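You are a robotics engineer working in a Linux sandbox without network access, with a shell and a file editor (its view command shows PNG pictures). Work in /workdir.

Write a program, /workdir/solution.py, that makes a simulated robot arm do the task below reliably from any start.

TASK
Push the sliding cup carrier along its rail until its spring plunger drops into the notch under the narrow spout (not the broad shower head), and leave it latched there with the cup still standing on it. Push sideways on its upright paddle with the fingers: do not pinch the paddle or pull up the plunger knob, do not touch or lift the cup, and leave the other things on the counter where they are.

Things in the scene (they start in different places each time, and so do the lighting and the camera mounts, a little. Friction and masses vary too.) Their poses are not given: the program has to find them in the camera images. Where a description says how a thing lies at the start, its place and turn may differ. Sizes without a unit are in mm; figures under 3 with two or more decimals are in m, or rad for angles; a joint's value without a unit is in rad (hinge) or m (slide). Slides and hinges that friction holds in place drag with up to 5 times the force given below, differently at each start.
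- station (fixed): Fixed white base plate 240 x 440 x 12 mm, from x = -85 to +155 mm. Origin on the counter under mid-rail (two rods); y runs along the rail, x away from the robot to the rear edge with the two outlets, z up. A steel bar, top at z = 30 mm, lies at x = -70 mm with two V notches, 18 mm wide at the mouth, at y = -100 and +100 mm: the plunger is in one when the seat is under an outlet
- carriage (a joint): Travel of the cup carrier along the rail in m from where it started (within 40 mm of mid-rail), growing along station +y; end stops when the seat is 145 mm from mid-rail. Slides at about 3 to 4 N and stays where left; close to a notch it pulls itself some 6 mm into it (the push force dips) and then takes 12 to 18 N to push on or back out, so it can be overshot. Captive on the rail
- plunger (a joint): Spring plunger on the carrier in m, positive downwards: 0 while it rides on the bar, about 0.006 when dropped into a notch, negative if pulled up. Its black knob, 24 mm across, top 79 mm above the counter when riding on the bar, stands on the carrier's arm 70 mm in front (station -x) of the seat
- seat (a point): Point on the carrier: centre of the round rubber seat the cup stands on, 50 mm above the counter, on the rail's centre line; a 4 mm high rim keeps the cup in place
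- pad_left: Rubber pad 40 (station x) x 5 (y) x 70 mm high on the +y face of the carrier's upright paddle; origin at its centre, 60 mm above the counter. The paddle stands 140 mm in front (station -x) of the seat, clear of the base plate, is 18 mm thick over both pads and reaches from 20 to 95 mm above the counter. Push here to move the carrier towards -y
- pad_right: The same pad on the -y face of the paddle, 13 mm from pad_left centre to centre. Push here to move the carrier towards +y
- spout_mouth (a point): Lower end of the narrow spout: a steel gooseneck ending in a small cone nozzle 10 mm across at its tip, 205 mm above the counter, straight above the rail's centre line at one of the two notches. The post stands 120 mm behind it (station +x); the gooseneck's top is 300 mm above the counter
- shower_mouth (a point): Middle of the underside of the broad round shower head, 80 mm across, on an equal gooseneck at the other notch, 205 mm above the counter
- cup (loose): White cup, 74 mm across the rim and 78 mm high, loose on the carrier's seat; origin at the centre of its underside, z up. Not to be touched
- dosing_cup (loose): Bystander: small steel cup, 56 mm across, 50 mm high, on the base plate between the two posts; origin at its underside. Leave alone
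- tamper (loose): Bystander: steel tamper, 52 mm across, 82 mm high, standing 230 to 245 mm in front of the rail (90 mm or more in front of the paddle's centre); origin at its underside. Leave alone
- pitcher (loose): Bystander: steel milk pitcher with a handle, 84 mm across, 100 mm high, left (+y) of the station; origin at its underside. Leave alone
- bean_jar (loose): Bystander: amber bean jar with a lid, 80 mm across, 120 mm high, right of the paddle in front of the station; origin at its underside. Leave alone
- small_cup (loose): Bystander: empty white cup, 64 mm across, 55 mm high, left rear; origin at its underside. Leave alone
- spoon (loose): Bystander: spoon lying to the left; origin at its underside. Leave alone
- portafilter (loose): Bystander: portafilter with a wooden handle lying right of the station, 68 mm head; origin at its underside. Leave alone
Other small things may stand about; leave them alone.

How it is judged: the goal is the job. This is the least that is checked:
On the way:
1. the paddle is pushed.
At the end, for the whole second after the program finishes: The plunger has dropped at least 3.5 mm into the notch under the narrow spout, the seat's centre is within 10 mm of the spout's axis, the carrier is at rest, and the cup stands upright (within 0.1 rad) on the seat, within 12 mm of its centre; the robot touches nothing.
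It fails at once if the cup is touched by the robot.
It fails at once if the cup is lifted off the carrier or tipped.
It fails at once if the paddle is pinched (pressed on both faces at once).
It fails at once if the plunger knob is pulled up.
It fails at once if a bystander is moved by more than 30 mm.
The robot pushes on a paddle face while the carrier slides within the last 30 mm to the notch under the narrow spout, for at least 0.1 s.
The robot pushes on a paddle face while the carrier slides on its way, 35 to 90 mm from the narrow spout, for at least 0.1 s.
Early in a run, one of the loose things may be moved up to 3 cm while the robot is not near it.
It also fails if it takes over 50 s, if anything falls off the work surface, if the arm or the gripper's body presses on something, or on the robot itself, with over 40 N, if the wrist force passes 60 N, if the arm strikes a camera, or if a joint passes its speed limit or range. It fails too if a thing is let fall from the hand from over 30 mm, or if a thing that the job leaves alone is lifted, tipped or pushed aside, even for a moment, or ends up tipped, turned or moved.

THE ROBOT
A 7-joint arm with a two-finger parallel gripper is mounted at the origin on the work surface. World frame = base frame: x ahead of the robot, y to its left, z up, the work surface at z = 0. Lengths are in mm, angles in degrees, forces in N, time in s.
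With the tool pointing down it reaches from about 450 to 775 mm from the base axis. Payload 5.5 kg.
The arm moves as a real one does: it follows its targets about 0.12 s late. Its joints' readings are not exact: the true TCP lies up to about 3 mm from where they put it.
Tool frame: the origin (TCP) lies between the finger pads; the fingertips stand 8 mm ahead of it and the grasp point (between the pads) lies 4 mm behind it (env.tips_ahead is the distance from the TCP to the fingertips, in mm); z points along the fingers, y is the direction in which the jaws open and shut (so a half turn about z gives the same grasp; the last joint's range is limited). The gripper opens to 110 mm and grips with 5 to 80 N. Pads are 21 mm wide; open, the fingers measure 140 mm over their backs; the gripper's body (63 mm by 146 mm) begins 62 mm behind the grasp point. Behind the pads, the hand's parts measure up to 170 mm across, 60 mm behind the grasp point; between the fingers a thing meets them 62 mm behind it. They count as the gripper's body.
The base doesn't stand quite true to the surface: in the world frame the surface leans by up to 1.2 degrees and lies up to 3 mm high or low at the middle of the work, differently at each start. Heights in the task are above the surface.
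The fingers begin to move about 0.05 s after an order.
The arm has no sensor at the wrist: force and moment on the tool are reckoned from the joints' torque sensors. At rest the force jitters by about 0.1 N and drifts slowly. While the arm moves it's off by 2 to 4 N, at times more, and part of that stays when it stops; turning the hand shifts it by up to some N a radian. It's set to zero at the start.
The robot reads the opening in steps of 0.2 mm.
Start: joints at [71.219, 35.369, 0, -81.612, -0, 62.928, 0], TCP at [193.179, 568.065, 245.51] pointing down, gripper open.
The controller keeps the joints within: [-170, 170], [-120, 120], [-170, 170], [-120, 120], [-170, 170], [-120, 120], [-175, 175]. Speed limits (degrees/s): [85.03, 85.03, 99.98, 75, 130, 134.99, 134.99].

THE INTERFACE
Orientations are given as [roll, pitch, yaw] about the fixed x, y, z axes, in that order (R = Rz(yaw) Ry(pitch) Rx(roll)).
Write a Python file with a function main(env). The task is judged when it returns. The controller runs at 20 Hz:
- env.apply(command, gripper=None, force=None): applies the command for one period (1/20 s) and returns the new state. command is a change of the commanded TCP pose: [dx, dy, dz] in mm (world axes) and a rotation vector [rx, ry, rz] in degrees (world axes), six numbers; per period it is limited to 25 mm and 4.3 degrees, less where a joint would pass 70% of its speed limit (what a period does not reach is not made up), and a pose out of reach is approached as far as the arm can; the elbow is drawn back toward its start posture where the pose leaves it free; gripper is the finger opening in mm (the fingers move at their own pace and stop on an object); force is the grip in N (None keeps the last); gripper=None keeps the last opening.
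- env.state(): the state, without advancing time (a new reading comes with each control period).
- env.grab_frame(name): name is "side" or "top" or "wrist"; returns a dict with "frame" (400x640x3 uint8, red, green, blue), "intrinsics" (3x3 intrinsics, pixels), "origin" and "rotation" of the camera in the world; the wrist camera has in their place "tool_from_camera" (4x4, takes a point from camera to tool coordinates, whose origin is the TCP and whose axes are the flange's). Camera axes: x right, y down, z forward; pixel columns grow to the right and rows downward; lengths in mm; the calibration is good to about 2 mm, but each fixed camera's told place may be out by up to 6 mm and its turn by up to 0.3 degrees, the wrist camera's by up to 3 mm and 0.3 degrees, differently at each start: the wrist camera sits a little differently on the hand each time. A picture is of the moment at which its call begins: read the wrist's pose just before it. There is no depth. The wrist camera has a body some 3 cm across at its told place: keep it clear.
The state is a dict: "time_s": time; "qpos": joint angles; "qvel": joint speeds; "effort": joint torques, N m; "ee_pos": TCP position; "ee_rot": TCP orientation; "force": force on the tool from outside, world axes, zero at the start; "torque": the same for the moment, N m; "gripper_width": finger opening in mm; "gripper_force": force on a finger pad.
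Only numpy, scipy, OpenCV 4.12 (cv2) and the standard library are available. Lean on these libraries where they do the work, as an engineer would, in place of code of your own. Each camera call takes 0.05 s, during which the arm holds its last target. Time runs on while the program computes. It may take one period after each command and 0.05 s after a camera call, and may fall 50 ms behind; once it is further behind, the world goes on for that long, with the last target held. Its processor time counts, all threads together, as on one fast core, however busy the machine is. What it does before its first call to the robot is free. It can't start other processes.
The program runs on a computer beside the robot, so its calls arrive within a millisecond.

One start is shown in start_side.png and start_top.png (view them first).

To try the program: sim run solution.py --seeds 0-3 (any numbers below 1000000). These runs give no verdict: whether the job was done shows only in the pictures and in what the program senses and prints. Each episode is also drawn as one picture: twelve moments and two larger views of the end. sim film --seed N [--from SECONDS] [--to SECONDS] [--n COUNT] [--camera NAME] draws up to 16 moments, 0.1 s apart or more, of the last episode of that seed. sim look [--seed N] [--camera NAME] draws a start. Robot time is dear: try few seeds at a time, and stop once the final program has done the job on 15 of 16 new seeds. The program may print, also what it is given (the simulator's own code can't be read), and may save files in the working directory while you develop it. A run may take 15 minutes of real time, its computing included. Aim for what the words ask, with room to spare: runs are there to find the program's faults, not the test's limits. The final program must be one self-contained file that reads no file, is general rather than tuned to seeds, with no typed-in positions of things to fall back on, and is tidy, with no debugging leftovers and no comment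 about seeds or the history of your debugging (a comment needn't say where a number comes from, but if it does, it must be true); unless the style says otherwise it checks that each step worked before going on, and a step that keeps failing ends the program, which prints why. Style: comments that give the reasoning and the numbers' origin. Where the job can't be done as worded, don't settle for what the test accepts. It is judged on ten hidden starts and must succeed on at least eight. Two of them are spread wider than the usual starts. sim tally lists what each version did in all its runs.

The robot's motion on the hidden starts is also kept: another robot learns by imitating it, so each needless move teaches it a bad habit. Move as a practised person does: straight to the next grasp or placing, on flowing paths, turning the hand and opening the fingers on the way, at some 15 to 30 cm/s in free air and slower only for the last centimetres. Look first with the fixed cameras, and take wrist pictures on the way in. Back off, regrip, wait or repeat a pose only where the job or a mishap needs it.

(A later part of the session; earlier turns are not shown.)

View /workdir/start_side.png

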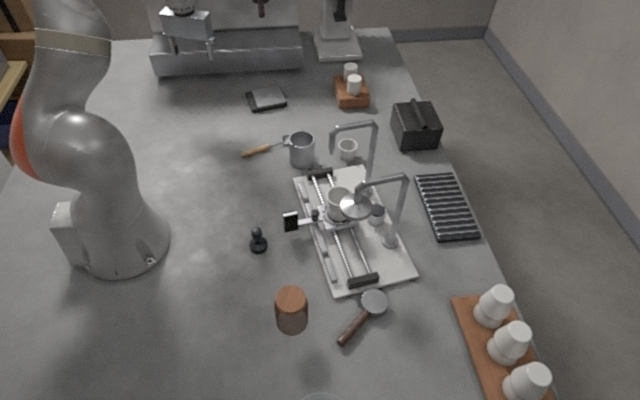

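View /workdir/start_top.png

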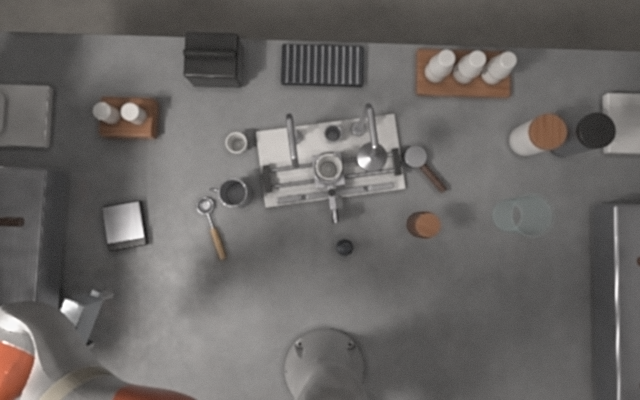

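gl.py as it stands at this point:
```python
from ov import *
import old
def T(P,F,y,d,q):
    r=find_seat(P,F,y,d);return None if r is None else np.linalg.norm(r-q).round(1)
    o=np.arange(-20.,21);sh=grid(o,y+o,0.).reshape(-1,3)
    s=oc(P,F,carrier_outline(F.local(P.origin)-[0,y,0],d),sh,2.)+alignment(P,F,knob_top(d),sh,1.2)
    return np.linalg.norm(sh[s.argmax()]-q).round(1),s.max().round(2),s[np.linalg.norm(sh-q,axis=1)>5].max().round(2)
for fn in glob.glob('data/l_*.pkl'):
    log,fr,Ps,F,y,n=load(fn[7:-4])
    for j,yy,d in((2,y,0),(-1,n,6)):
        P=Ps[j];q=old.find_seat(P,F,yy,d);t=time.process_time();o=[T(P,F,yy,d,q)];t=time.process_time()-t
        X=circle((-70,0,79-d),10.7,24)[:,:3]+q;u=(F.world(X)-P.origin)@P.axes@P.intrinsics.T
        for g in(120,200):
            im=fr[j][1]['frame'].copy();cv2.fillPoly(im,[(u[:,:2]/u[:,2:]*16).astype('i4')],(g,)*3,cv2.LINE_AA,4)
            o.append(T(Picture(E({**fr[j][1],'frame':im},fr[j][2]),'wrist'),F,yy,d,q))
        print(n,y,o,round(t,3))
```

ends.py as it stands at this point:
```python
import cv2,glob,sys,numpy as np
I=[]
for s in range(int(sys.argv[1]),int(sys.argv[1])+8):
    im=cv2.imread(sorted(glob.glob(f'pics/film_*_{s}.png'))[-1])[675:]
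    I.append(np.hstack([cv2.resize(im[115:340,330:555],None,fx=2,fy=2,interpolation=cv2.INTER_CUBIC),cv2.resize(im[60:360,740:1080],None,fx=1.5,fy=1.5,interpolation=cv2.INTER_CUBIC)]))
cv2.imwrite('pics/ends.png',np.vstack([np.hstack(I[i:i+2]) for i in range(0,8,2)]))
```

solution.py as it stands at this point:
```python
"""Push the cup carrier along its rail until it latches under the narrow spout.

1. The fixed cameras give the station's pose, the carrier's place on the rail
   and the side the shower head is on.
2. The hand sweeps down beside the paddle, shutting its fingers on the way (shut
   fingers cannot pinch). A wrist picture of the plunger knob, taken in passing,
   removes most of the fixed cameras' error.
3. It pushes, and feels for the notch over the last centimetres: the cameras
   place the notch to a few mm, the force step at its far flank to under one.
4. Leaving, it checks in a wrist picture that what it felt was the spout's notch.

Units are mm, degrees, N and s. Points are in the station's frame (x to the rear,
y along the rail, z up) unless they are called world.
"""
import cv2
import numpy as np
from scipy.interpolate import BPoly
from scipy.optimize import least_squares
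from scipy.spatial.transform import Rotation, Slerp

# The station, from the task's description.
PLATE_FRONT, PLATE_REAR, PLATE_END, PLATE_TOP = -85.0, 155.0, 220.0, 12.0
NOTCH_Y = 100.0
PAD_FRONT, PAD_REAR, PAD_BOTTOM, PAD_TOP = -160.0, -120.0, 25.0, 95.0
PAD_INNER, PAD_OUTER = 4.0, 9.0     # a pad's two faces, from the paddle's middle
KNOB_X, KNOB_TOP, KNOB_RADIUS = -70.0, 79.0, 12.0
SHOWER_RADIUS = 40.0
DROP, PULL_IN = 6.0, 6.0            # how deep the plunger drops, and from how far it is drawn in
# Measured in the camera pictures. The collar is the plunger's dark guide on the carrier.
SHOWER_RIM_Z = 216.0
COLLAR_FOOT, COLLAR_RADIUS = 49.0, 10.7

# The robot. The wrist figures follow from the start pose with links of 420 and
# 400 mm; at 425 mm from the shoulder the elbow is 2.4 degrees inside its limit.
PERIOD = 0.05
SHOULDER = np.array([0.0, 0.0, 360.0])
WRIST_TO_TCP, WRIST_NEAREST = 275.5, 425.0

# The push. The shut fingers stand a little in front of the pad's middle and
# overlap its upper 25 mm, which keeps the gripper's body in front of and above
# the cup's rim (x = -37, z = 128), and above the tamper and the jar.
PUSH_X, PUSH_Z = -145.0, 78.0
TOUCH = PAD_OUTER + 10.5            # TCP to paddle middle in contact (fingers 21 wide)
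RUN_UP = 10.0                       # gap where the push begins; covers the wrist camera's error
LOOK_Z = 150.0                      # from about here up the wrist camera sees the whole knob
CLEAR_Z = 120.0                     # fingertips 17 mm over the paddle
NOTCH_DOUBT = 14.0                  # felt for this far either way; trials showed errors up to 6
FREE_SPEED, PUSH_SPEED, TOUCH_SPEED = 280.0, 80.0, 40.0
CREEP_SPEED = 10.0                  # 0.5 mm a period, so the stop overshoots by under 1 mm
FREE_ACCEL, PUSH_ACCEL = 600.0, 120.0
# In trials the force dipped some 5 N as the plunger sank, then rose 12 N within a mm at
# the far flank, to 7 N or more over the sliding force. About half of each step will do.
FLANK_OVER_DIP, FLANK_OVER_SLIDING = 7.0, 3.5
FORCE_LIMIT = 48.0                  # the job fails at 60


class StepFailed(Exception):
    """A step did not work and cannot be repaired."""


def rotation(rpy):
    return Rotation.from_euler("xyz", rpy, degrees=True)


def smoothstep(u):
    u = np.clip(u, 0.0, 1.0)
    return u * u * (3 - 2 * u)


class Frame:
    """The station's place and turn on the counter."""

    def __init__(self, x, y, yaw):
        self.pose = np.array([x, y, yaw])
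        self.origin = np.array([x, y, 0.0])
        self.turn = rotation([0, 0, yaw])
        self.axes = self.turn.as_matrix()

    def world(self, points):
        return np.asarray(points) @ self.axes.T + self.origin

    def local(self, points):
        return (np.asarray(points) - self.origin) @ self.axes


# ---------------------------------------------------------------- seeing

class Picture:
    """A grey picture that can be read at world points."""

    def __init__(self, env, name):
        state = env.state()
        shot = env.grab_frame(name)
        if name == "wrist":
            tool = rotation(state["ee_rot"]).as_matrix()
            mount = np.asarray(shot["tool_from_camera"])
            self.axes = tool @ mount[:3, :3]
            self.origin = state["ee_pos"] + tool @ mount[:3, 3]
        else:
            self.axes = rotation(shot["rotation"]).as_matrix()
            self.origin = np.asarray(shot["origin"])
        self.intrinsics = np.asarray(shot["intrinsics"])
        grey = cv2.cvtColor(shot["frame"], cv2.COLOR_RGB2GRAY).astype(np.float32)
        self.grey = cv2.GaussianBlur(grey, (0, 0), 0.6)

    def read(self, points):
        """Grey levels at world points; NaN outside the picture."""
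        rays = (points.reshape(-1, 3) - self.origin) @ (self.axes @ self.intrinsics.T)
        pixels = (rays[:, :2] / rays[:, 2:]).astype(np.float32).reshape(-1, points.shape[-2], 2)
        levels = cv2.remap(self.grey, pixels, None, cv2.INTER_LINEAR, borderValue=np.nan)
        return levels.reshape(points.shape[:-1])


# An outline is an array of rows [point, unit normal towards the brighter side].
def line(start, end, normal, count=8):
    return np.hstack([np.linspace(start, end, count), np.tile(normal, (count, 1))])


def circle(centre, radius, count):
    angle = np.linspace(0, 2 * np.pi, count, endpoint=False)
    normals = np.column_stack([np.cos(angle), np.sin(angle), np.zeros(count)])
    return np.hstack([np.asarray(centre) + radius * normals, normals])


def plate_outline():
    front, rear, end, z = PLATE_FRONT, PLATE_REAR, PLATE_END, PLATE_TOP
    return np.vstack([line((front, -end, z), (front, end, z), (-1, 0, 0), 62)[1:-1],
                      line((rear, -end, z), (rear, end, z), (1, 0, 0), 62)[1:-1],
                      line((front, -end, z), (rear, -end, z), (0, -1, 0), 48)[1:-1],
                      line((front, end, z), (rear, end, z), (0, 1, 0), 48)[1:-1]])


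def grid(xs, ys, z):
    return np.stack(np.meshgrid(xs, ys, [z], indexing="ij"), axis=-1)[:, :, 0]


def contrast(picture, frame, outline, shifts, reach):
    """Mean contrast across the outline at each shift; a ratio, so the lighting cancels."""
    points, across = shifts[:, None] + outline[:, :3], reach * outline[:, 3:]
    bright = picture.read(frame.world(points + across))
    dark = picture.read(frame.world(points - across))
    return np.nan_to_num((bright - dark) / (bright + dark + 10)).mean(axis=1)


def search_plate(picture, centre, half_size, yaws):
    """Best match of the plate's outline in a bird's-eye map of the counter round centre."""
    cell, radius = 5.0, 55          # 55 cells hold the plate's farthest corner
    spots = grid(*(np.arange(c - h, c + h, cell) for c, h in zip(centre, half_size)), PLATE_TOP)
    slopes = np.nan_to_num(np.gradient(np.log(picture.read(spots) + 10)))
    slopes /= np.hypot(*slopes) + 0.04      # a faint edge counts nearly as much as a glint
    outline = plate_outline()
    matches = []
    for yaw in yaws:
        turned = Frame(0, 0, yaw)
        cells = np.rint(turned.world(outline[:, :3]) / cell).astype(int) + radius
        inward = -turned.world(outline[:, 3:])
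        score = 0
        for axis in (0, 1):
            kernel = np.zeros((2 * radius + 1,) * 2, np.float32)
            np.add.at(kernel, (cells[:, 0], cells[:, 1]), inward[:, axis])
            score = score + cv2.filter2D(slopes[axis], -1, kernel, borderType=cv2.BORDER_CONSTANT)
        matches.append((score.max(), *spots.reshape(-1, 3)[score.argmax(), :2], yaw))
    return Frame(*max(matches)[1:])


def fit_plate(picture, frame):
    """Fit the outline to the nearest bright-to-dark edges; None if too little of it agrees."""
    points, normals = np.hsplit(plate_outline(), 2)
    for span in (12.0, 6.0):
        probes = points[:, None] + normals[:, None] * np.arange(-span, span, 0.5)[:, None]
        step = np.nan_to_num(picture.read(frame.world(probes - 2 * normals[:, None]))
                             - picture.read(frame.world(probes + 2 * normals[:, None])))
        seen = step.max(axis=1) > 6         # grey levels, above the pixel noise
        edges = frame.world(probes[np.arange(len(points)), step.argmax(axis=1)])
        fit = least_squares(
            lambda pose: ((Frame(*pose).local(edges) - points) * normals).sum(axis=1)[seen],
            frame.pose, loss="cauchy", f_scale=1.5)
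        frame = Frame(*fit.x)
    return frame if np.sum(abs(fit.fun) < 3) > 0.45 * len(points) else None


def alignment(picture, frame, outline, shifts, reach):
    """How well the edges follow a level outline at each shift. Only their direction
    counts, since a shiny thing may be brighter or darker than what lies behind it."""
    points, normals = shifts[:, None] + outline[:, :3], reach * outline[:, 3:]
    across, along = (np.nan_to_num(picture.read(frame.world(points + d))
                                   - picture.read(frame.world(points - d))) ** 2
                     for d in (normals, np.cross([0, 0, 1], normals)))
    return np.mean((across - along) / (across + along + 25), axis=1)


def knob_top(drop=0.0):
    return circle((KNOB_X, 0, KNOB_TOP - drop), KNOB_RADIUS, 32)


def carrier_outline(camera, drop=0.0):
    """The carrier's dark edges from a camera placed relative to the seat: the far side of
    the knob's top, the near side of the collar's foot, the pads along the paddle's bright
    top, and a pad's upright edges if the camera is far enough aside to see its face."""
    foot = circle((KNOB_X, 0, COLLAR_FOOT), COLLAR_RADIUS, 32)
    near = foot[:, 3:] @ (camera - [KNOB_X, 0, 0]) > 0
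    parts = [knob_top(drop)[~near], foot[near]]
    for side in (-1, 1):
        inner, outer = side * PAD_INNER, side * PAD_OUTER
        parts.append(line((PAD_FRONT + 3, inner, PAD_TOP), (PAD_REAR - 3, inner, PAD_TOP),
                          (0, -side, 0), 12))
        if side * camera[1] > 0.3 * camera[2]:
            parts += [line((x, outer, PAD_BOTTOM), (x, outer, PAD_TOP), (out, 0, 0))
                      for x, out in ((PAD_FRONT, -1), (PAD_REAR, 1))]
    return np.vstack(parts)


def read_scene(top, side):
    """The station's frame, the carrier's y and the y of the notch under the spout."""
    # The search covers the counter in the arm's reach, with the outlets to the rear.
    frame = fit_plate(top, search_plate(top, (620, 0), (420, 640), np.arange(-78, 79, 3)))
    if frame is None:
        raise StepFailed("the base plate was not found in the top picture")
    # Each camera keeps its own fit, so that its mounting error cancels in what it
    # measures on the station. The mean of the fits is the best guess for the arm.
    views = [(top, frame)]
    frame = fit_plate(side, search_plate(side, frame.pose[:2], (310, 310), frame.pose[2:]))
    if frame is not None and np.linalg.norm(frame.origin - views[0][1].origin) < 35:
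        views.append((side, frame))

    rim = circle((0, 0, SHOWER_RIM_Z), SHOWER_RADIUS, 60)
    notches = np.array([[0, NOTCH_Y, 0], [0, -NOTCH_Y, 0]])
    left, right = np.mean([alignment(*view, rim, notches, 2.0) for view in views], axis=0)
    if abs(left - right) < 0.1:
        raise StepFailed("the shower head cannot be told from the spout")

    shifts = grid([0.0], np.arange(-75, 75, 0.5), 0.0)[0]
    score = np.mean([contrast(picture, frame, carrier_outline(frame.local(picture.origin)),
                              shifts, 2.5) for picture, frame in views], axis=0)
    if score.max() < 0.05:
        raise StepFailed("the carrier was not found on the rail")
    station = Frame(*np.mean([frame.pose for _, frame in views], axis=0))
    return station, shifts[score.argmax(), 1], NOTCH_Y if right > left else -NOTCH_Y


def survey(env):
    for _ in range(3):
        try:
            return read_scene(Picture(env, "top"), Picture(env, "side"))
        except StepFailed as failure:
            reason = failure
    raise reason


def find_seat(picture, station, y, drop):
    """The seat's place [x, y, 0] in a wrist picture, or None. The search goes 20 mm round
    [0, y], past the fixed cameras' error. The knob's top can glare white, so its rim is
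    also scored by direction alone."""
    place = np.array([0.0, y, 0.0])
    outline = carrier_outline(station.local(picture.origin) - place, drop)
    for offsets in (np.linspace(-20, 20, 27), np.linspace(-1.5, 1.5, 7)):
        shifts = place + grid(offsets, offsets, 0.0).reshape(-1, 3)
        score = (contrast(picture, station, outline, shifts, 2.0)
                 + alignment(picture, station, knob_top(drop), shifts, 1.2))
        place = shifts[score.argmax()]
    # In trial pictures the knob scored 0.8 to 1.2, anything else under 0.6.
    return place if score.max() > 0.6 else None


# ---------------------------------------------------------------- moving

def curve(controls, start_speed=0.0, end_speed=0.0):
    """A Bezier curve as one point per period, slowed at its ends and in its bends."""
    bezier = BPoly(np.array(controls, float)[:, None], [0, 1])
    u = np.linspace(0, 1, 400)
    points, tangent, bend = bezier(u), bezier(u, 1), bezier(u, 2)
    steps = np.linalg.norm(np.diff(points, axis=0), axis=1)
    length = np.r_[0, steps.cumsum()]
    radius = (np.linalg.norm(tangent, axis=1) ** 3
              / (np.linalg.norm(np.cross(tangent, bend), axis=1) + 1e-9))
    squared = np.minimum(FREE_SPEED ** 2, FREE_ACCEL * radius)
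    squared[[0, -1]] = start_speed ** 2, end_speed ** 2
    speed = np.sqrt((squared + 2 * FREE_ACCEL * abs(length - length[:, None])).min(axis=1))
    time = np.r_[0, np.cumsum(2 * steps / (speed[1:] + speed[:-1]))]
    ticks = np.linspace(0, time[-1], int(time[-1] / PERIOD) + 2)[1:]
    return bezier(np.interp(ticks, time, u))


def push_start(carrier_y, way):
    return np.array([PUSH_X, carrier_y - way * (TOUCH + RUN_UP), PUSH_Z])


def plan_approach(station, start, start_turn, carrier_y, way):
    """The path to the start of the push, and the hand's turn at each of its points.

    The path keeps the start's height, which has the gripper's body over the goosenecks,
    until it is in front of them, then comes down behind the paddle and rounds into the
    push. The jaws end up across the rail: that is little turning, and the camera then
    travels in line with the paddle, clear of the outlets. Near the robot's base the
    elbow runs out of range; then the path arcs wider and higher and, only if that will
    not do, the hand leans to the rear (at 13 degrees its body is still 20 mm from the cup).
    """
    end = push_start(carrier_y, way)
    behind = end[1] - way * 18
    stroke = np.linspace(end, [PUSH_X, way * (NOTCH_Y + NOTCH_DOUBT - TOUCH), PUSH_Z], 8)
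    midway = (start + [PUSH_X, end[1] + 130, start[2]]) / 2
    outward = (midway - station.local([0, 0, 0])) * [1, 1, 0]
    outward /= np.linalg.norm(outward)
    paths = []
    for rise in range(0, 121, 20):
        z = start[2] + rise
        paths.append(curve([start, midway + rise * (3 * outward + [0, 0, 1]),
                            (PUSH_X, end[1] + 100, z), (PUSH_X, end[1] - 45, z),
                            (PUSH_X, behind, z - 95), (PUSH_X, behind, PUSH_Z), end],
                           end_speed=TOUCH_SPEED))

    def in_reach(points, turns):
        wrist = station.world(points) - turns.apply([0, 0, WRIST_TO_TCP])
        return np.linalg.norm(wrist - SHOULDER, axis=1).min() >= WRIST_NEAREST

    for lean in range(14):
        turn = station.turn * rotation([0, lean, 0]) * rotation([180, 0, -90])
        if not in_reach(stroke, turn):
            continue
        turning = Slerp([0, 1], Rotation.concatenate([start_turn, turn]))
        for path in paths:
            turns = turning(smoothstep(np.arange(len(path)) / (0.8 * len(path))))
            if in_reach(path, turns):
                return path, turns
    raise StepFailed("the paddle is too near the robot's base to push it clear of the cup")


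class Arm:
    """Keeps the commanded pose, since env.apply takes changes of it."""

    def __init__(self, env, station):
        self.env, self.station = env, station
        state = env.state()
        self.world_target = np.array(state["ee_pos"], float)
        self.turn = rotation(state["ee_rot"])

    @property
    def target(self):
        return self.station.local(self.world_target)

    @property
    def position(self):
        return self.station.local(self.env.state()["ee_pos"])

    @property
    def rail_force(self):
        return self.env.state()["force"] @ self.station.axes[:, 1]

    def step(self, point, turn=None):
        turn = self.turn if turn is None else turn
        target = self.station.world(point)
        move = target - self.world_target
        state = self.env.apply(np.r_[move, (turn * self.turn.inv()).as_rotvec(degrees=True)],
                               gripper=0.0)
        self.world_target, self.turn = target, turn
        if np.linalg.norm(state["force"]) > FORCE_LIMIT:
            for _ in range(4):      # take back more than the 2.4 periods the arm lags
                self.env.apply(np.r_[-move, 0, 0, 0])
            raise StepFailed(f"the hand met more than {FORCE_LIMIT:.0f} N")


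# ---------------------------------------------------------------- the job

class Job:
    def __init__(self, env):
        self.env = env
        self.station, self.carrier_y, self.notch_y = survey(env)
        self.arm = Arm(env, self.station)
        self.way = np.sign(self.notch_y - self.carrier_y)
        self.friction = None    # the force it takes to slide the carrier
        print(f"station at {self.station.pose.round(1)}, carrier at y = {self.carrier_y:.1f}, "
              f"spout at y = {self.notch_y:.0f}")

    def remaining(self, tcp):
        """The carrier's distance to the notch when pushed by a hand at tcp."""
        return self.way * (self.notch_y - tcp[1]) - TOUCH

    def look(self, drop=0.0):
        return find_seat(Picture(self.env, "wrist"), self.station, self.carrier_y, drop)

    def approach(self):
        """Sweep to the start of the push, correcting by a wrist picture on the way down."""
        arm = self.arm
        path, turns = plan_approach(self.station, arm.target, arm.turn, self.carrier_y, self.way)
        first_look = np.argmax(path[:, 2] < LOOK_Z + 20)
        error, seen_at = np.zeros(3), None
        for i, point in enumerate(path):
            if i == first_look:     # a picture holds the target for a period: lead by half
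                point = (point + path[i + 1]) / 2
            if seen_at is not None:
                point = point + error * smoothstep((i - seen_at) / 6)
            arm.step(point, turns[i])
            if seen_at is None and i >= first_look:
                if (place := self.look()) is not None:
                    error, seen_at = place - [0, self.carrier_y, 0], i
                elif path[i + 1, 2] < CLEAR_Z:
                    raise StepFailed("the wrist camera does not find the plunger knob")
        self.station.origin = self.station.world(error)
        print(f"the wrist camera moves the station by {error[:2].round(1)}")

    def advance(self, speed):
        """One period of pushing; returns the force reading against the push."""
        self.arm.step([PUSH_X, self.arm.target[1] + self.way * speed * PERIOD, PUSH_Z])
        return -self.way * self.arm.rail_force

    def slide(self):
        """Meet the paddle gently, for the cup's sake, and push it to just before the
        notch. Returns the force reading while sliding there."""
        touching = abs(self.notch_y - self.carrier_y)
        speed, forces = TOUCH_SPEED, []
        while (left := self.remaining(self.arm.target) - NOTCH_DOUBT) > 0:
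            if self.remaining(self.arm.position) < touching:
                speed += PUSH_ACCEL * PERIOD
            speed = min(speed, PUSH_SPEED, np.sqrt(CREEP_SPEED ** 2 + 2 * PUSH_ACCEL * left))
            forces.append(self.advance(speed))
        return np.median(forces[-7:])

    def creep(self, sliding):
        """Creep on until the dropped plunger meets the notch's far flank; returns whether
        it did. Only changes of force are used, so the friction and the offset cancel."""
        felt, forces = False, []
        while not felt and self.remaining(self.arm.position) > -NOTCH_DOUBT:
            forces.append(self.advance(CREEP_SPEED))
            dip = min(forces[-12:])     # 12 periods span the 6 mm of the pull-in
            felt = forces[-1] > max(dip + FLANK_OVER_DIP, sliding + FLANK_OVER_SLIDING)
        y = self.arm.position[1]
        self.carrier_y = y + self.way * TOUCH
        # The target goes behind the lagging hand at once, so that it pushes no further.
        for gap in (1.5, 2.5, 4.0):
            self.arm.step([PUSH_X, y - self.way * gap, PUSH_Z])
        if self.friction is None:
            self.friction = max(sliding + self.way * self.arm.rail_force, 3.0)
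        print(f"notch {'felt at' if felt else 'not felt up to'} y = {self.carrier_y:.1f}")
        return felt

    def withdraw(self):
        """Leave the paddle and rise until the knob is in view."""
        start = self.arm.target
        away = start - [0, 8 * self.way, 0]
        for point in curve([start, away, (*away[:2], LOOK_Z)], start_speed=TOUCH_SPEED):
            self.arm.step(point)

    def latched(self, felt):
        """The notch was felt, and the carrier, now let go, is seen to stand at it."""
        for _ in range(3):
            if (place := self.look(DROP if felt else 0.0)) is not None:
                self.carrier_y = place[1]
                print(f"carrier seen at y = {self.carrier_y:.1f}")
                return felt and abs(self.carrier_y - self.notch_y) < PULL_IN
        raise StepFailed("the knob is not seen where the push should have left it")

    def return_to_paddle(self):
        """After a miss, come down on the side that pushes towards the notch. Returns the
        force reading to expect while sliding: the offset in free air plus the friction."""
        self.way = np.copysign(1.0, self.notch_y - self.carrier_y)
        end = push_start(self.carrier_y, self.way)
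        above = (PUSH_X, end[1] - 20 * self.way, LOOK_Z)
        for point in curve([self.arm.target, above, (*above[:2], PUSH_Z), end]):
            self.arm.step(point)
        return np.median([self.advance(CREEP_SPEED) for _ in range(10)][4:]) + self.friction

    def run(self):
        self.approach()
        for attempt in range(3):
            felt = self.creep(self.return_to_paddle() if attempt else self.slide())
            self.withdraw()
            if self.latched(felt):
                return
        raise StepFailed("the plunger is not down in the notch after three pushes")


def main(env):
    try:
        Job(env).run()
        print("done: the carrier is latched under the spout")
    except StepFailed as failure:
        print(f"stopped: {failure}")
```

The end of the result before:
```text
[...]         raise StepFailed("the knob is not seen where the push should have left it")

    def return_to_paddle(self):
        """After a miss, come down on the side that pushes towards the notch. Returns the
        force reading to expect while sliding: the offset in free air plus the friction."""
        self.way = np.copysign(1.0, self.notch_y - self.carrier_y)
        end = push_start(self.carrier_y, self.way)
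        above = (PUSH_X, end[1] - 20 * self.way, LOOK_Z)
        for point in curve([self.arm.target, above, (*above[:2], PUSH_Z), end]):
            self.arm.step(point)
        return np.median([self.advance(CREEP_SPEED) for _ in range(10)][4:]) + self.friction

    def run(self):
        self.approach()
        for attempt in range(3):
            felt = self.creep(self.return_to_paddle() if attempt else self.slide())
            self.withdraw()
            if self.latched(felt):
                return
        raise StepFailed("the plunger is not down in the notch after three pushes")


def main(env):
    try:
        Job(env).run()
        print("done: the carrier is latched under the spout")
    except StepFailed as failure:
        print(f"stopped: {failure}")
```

```bash
cd /workdir; sed -i 's/np.linspace(-20, 20, 27)/np.linspace(-24, 24, 31)/; s/search goes 20 mm/search goes 24 mm/; s/place the notch to a few mm, the force step at its far flank to under one./place the notch to a few mm, the force step at its far flank to about one./' solution.py; python3 gl.py | cut -d[ -f2 | tr '\n' ' '; echo; sim run solution.py --seeds 200-207 | grep -v drawn; python3 ends.py 200
```

View /workdir/pics/ends.png

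```text
0.5, 1.1, 0.2] 0.093 0.9, 1.4, 1.4] 0.062 1.1, 1.7, 1.3] 0.081 0.8, 0.9, 0.9] 0.094 1.1, 1.2, 1.2] 0.079 0.7, 0.8, 1.0] 0.078 0.7, 0.4, 1.5] 0.087 0.8, 0.9, 0.6] 0.084 0.6, 1.6, 0.6] 0.093 1.1, 1.9, 1.3] 0.108 1.7, 1.4, 1.4] 0.061 1.8, 2.5, 2.4] 0.058 1.0, 1.0, 0.3] 0.062 0.4, 0.9, 1.4] 0.071 0.4, 2.1, 0.9] 0.065 0.6, 0.5, 0.1] 0.048 0.4, 1.5, 0.9] 0.079 0.9, 1.0, 0.9] 0.078 
seed 200: ran (9.02 s, 0.17 s of it while the program computed)
  peaks (forces smoothed over 0.04 s; joint_speed as a share of its limit): {'wrist_N': 12.96, 'joint_speed': 0.42}
  printed:
    station at [568.5 102.5  10.2], carrier at y = -6.0, spout at y = 100
    the wrist camera moves the station by [ 2.1 -3.2]
    notch felt at y = 102.5
    carrier seen at y = 102.5
    done: the carrier is latched under the spout
seed 201: ran (9.47 s, 0.23 s of it while the program computed)
  peaks (forces smoothed over 0.04 s; joint_speed as a share of its limit): {'wrist_N': 15.11, 'joint_speed': 0.43}
  printed:
    station at [628.9 -91.6  12.3], carrier at y = 1.5, spout at y = -100
    the wrist camera moves the station by [-1.6 -2.7]
    notch felt at y = -102.2
    carrier seen at y = -100.6
    done: the carrier is latched under the spout
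seed 202: ran (8.52 s, 0.27 s of it while the program computed)
  peaks (forces smoothed over 0.04 s; joint_speed as a share of its limit): {'wrist_N': 13.58, 'joint_speed': 0.37}
  printed:
    station at [562.1  56.5  -8.4], carrier at y = 27.5, spout at y = 100
    the wrist camera moves the station by [-0.1 -3.7]
    notch felt at y = 101.7
    carrier seen at y = 99.0
    done: the carrier is latched under the spout
seed 203: ran (10.26 s, 0.21 s of it while the program computed)
  peaks (forces smoothed over 0.04 s; joint_speed as a share of its limit): {'wrist_N': 13.42, 'joint_speed': 0.41}
  printed:
    station at [634.7 -14.7   4. ], carrier at y = -37.5, spout at y = 100
    the wrist camera moves the station by [ 2.7 -9.1]
    notch felt at y = 104.9
    carrier seen at y = 102.8
    done: the carrier is latched under the spout
seed 204: ran (8.27 s, 0.23 s of it while the program computed)
  peaks (forces smoothed over 0.04 s; joint_speed as a share of its limit): {'wrist_N': 12.65, 'joint_speed': 0.34}
  printed:
    station at [647.3  72.2  -8.1], carrier at y = -24.5, spout at y = -100
    the wrist camera moves the station by [-0.5  0. ]
    notch felt at y = -98.8
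    carrier seen at y = -100.9
    done: the carrier is latched under the spout
seed 205: ran (8.56 s, 0.21 s of it while the program computed)
  peaks (forces smoothed over 0.04 s; joint_speed as a share of its limit): {'wrist_N': 10.2, 'joint_speed': 0.35}
  printed:
    station at [585.7 -39.2 -28.3], carrier at y = -31.0, spout at y = -100
    the wrist camera moves the station by [ 1.6 -1. ]
    notch felt at y = -101.4
    carrier seen at y = -101.3
    done: the carrier is latched under the spout
seed 206: ran (8.59 s, 0.24 s of it while the program computed)
  peaks (forces smoothed over 0.04 s; joint_speed as a share of its limit): {'wrist_N': 13.54, 'joint_speed': 0.41}
  printed:
    station at [591.8 -62.3  -6. ], carrier at y = 36.5, spout at y = 100
    the wrist camera moves the station by [2.1 0.5]
    notch felt at y = 99.8
    carrier seen at y = 100.8
    done: the carrier is latched under the spout
seed 207: ran (9.22 s, 0.27 s of it while the program computed)
  peaks (forces smoothed over 0.04 s; joint_speed as a share of its limit): {'wrist_N': 15.27, 'joint_speed': 0.39}
  printed:
    station at [ 551.7 -150.5  -11.7], carrier at y = 18.5, spout at y = -100
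    the wrist camera moves the station by [ 7.4 -2.6]
    notch felt at y = -97.8
    carrier seen at y = -99.4
    done: the carrier is latched under the spout
8 run
```

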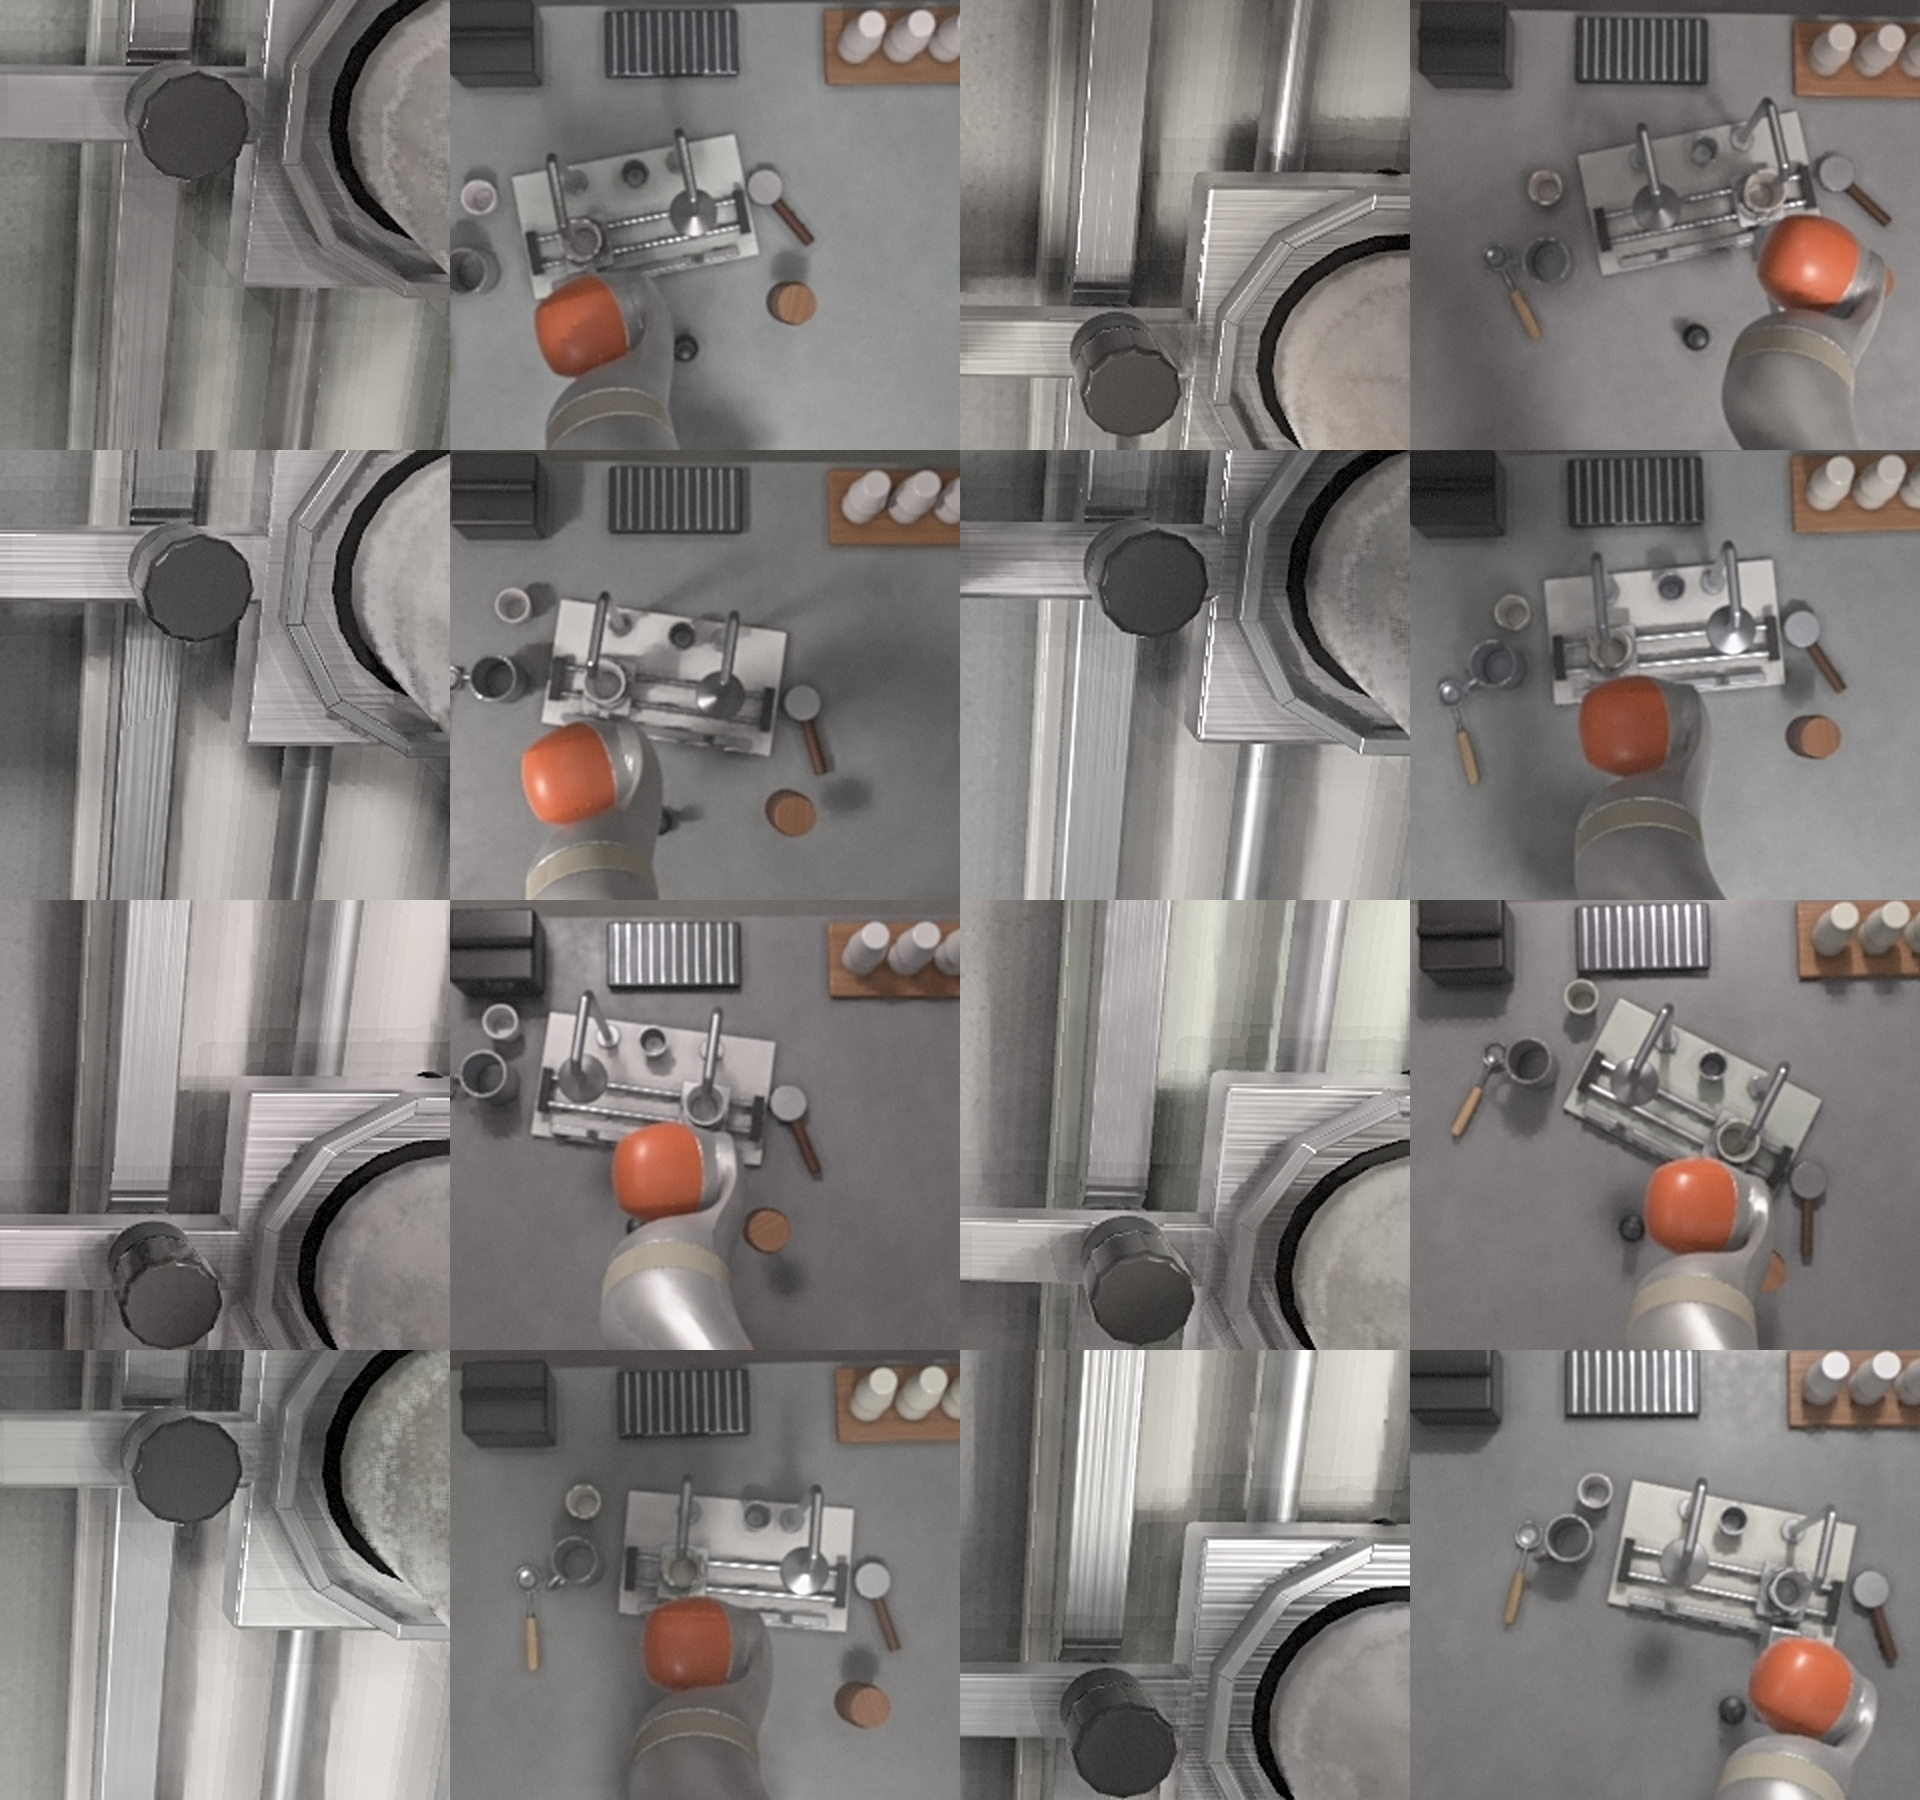

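```bash
cd /workdir; sim run solution.py --seeds 208-215 | grep -v drawn; python3 ends.py 208; sim tally; mkdir -p dev; mv an.py cal.py clr.py dev.py ed.py ed2.py ends.py fault.py gl.py logged.py off.py old.py ov.py per.py per2.py probe.py spd.py view.py wrap.txt data dev/
```

View /workdir/pics/ends.png

```text
seed 208: ran (8.53 s, 0.18 s of it while the program computed)
  peaks (forces smoothed over 0.04 s; joint_speed as a share of its limit): {'wrist_N': 11.21, 'joint_speed': 0.36}
  printed:
    station at [608.2  43.2   1.1], carrier at y = 5.0, spout at y = -100
    the wrist camera moves the station by [ 3.2 -0.5]
    notch felt at y = -98.2
    carrier seen at y = -98.8
    done: the carrier is latched under the spout
seed 209: ran (8.92 s, 0.17 s of it while the program computed)
  peaks (forces smoothed over 0.04 s; joint_speed as a share of its limit): {'wrist_N': 11.12, 'joint_speed': 0.38}
  printed:
    station at [ 6.21e+02  2.00e+00 -4.00e-01], carrier at y = 20.5, spout at y = 100
    the wrist camera moves the station by [2.7 0.5]
    notch felt at y = 102.4
    carrier seen at y = 101.3
    done: the carrier is latched under the spout
seed 210: ran (9.53 s, 0.23 s of it while the program computed)
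  peaks (forces smoothed over 0.04 s; joint_speed as a share of its limit): {'wrist_N': 11.59, 'joint_speed': 0.4}
  printed:
    station at [620.4   9.7   5.6], carrier at y = 8.0, spout at y = 100
    the wrist camera moves the station by [ 7.5 -1.6]
    notch felt at y = 105.8
    carrier seen at y = 105.2
    done: the carrier is latched under the spout
seed 211: ran (9.07 s, 0.27 s of it while the program computed)
  peaks (forces smoothed over 0.04 s; joint_speed as a share of its limit): {'wrist_N': 11.89, 'joint_speed': 0.35}
  printed:
    station at [585.2  98.3   2.1], carrier at y = 38.0, spout at y = -100
    the wrist camera moves the station by [8.5 0.5]
    notch felt at y = -101.6
    carrier seen at y = -101.6
    done: the carrier is latched under the spout
seed 212: ran (10.27 s, 0.23 s of it while the program computed)
  peaks (forces smoothed over 0.04 s; joint_speed as a share of its limit): {'wrist_N': 12.37, 'joint_speed': 0.41}
  printed:
    station at [572.9 -88.9 -16.7], carrier at y = -29.0, spout at y = 100
    the wrist camera moves the station by [ 0.  -4.8]
    notch felt at y = 106.1
    carrier seen at y = 101.8
    done: the carrier is latched under the spout
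seed 213: ran (8.41 s, 0.21 s of it while the program computed)
  peaks (forces smoothed over 0.04 s; joint_speed as a share of its limit): {'wrist_N': 12.66, 'joint_speed': 0.47}
  printed:
    station at [583.7 143.1  23.1], carrier at y = 27.0, spout at y = -100
    the wrist camera moves the station by [ 9.  -5.3]
    notch felt at y = -96.9
    carrier seen at y = -100.6
    done: the carrier is latched under the spout
seed 214: ran (8.52 s, 0.23 s of it while the program computed)
  peaks (forces smoothed over 0.04 s; joint_speed as a share of its limit): {'wrist_N': 10.8, 'joint_speed': 0.4}
  printed:
    station at [580.9 -72.9 -14.5], carrier at y = -33.5, spout at y = -100
    the wrist camera moves the station by [ 5.3 -2.6]
    notch felt at y = -99.6
    carrier seen at y = -99.6
    done: the carrier is latched under the spout
seed 215: ran (9.83 s, 0.23 s of it while the program computed)
  peaks (forces smoothed over 0.04 s; joint_speed as a share of its limit): {'wrist_N': 14.02, 'joint_speed': 0.47}
  printed:
    station at [555.5  -9.   15.4], carrier at y = -33.5, spout at y = 100
    the wrist camera moves the station by [ 2.7 -6.4]
    notch felt at y = 101.6
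    carrier seen at y = 101.6
    done: the carrier is latched under the spout
8 run
version 1, probe.py: 8 runs, on seeds 0-7; peak wrist force 0 N, highest fall 0 mm, largest shift of a thing to be left alone 0 mm
version 2, dev.py: 2 runs, on seeds 0-1; peak wrist force 21 N, highest fall 0 mm, largest shift of a thing to be left alone 0 mm
version 3, logged.py: 6 runs, on seeds 3-8; peak wrist force 16 N, highest fall 0 mm, largest shift of a thing to be left alone 0 mm
version 4, fault.py: 2 runs, on seeds 1-2; peak wrist force 22 N, highest fall 0 mm, largest shift of a thing to be left alone 0 mm
version 5, solution.py: 8 runs, on seeds 100-107; peak wrist force 16 N, highest fall 0 mm, largest shift of a thing to be left alone 0 mm
version 6, logged.py: 1 runs, on seeds 102; peak wrist force 14 N, highest fall 0 mm, largest shift of a thing to be left alone 0 mm
version 7, solution.py as it stands: 16 runs, on seeds 200-215; peak wrist force 15 N, highest fall 0 mm, largest shift of a thing to be left alone 0 mm
```

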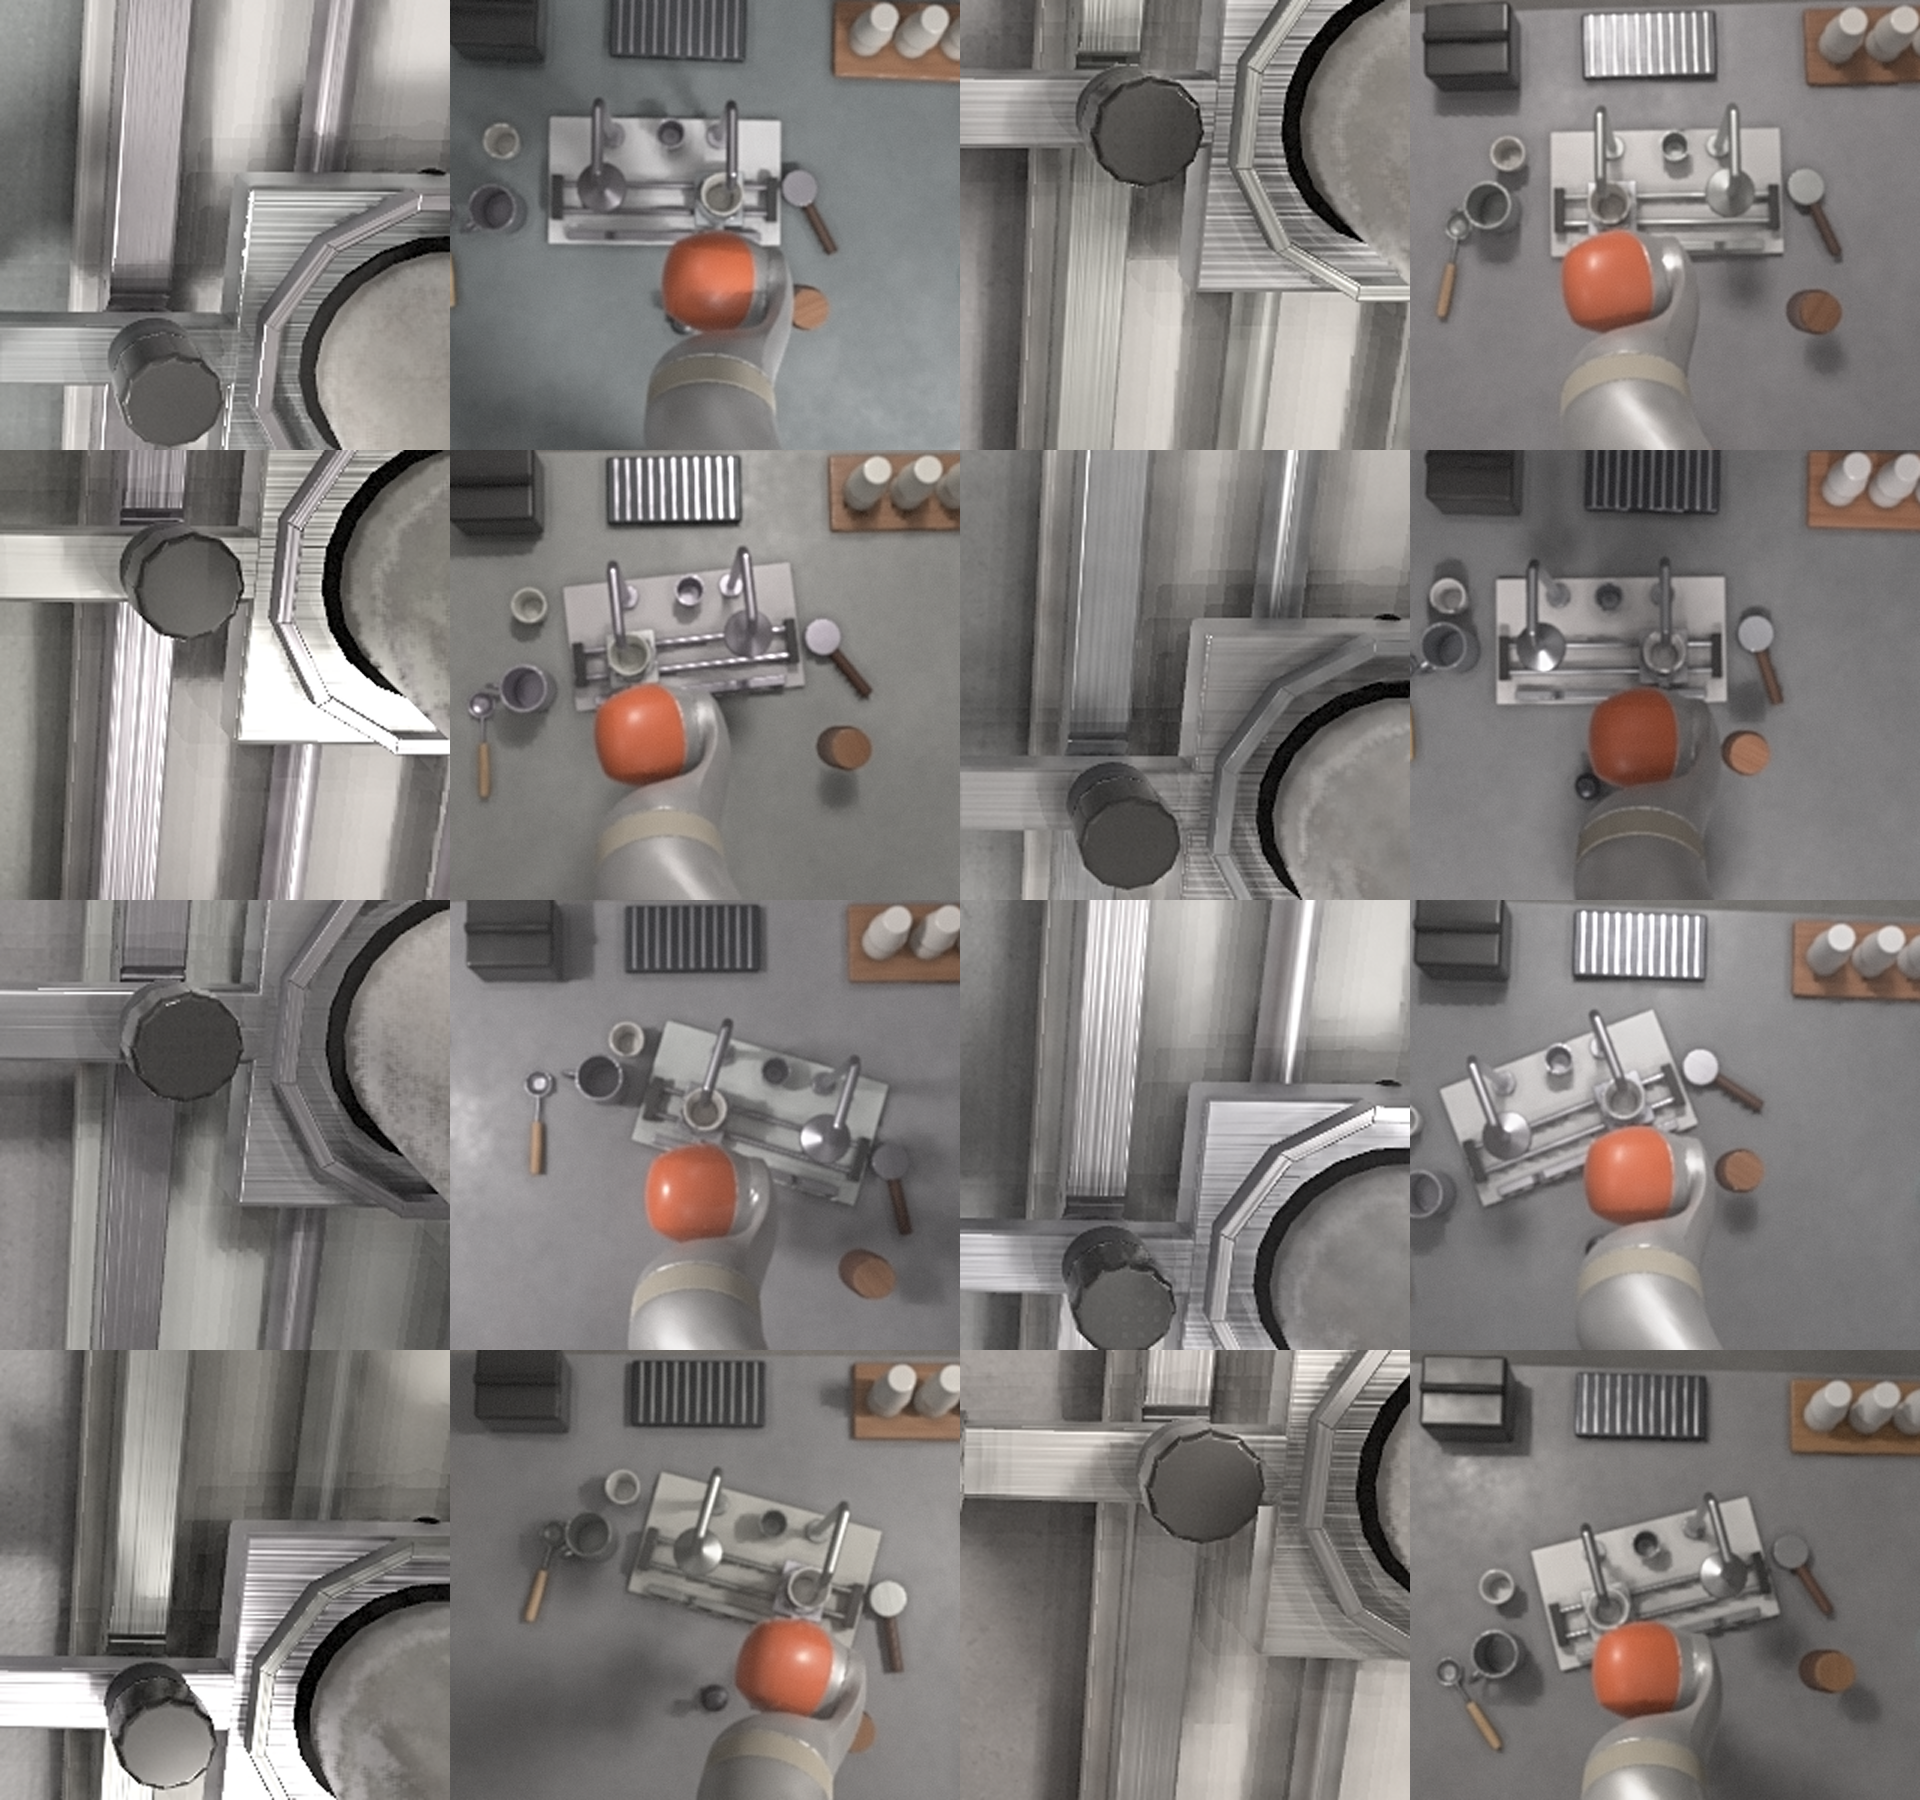

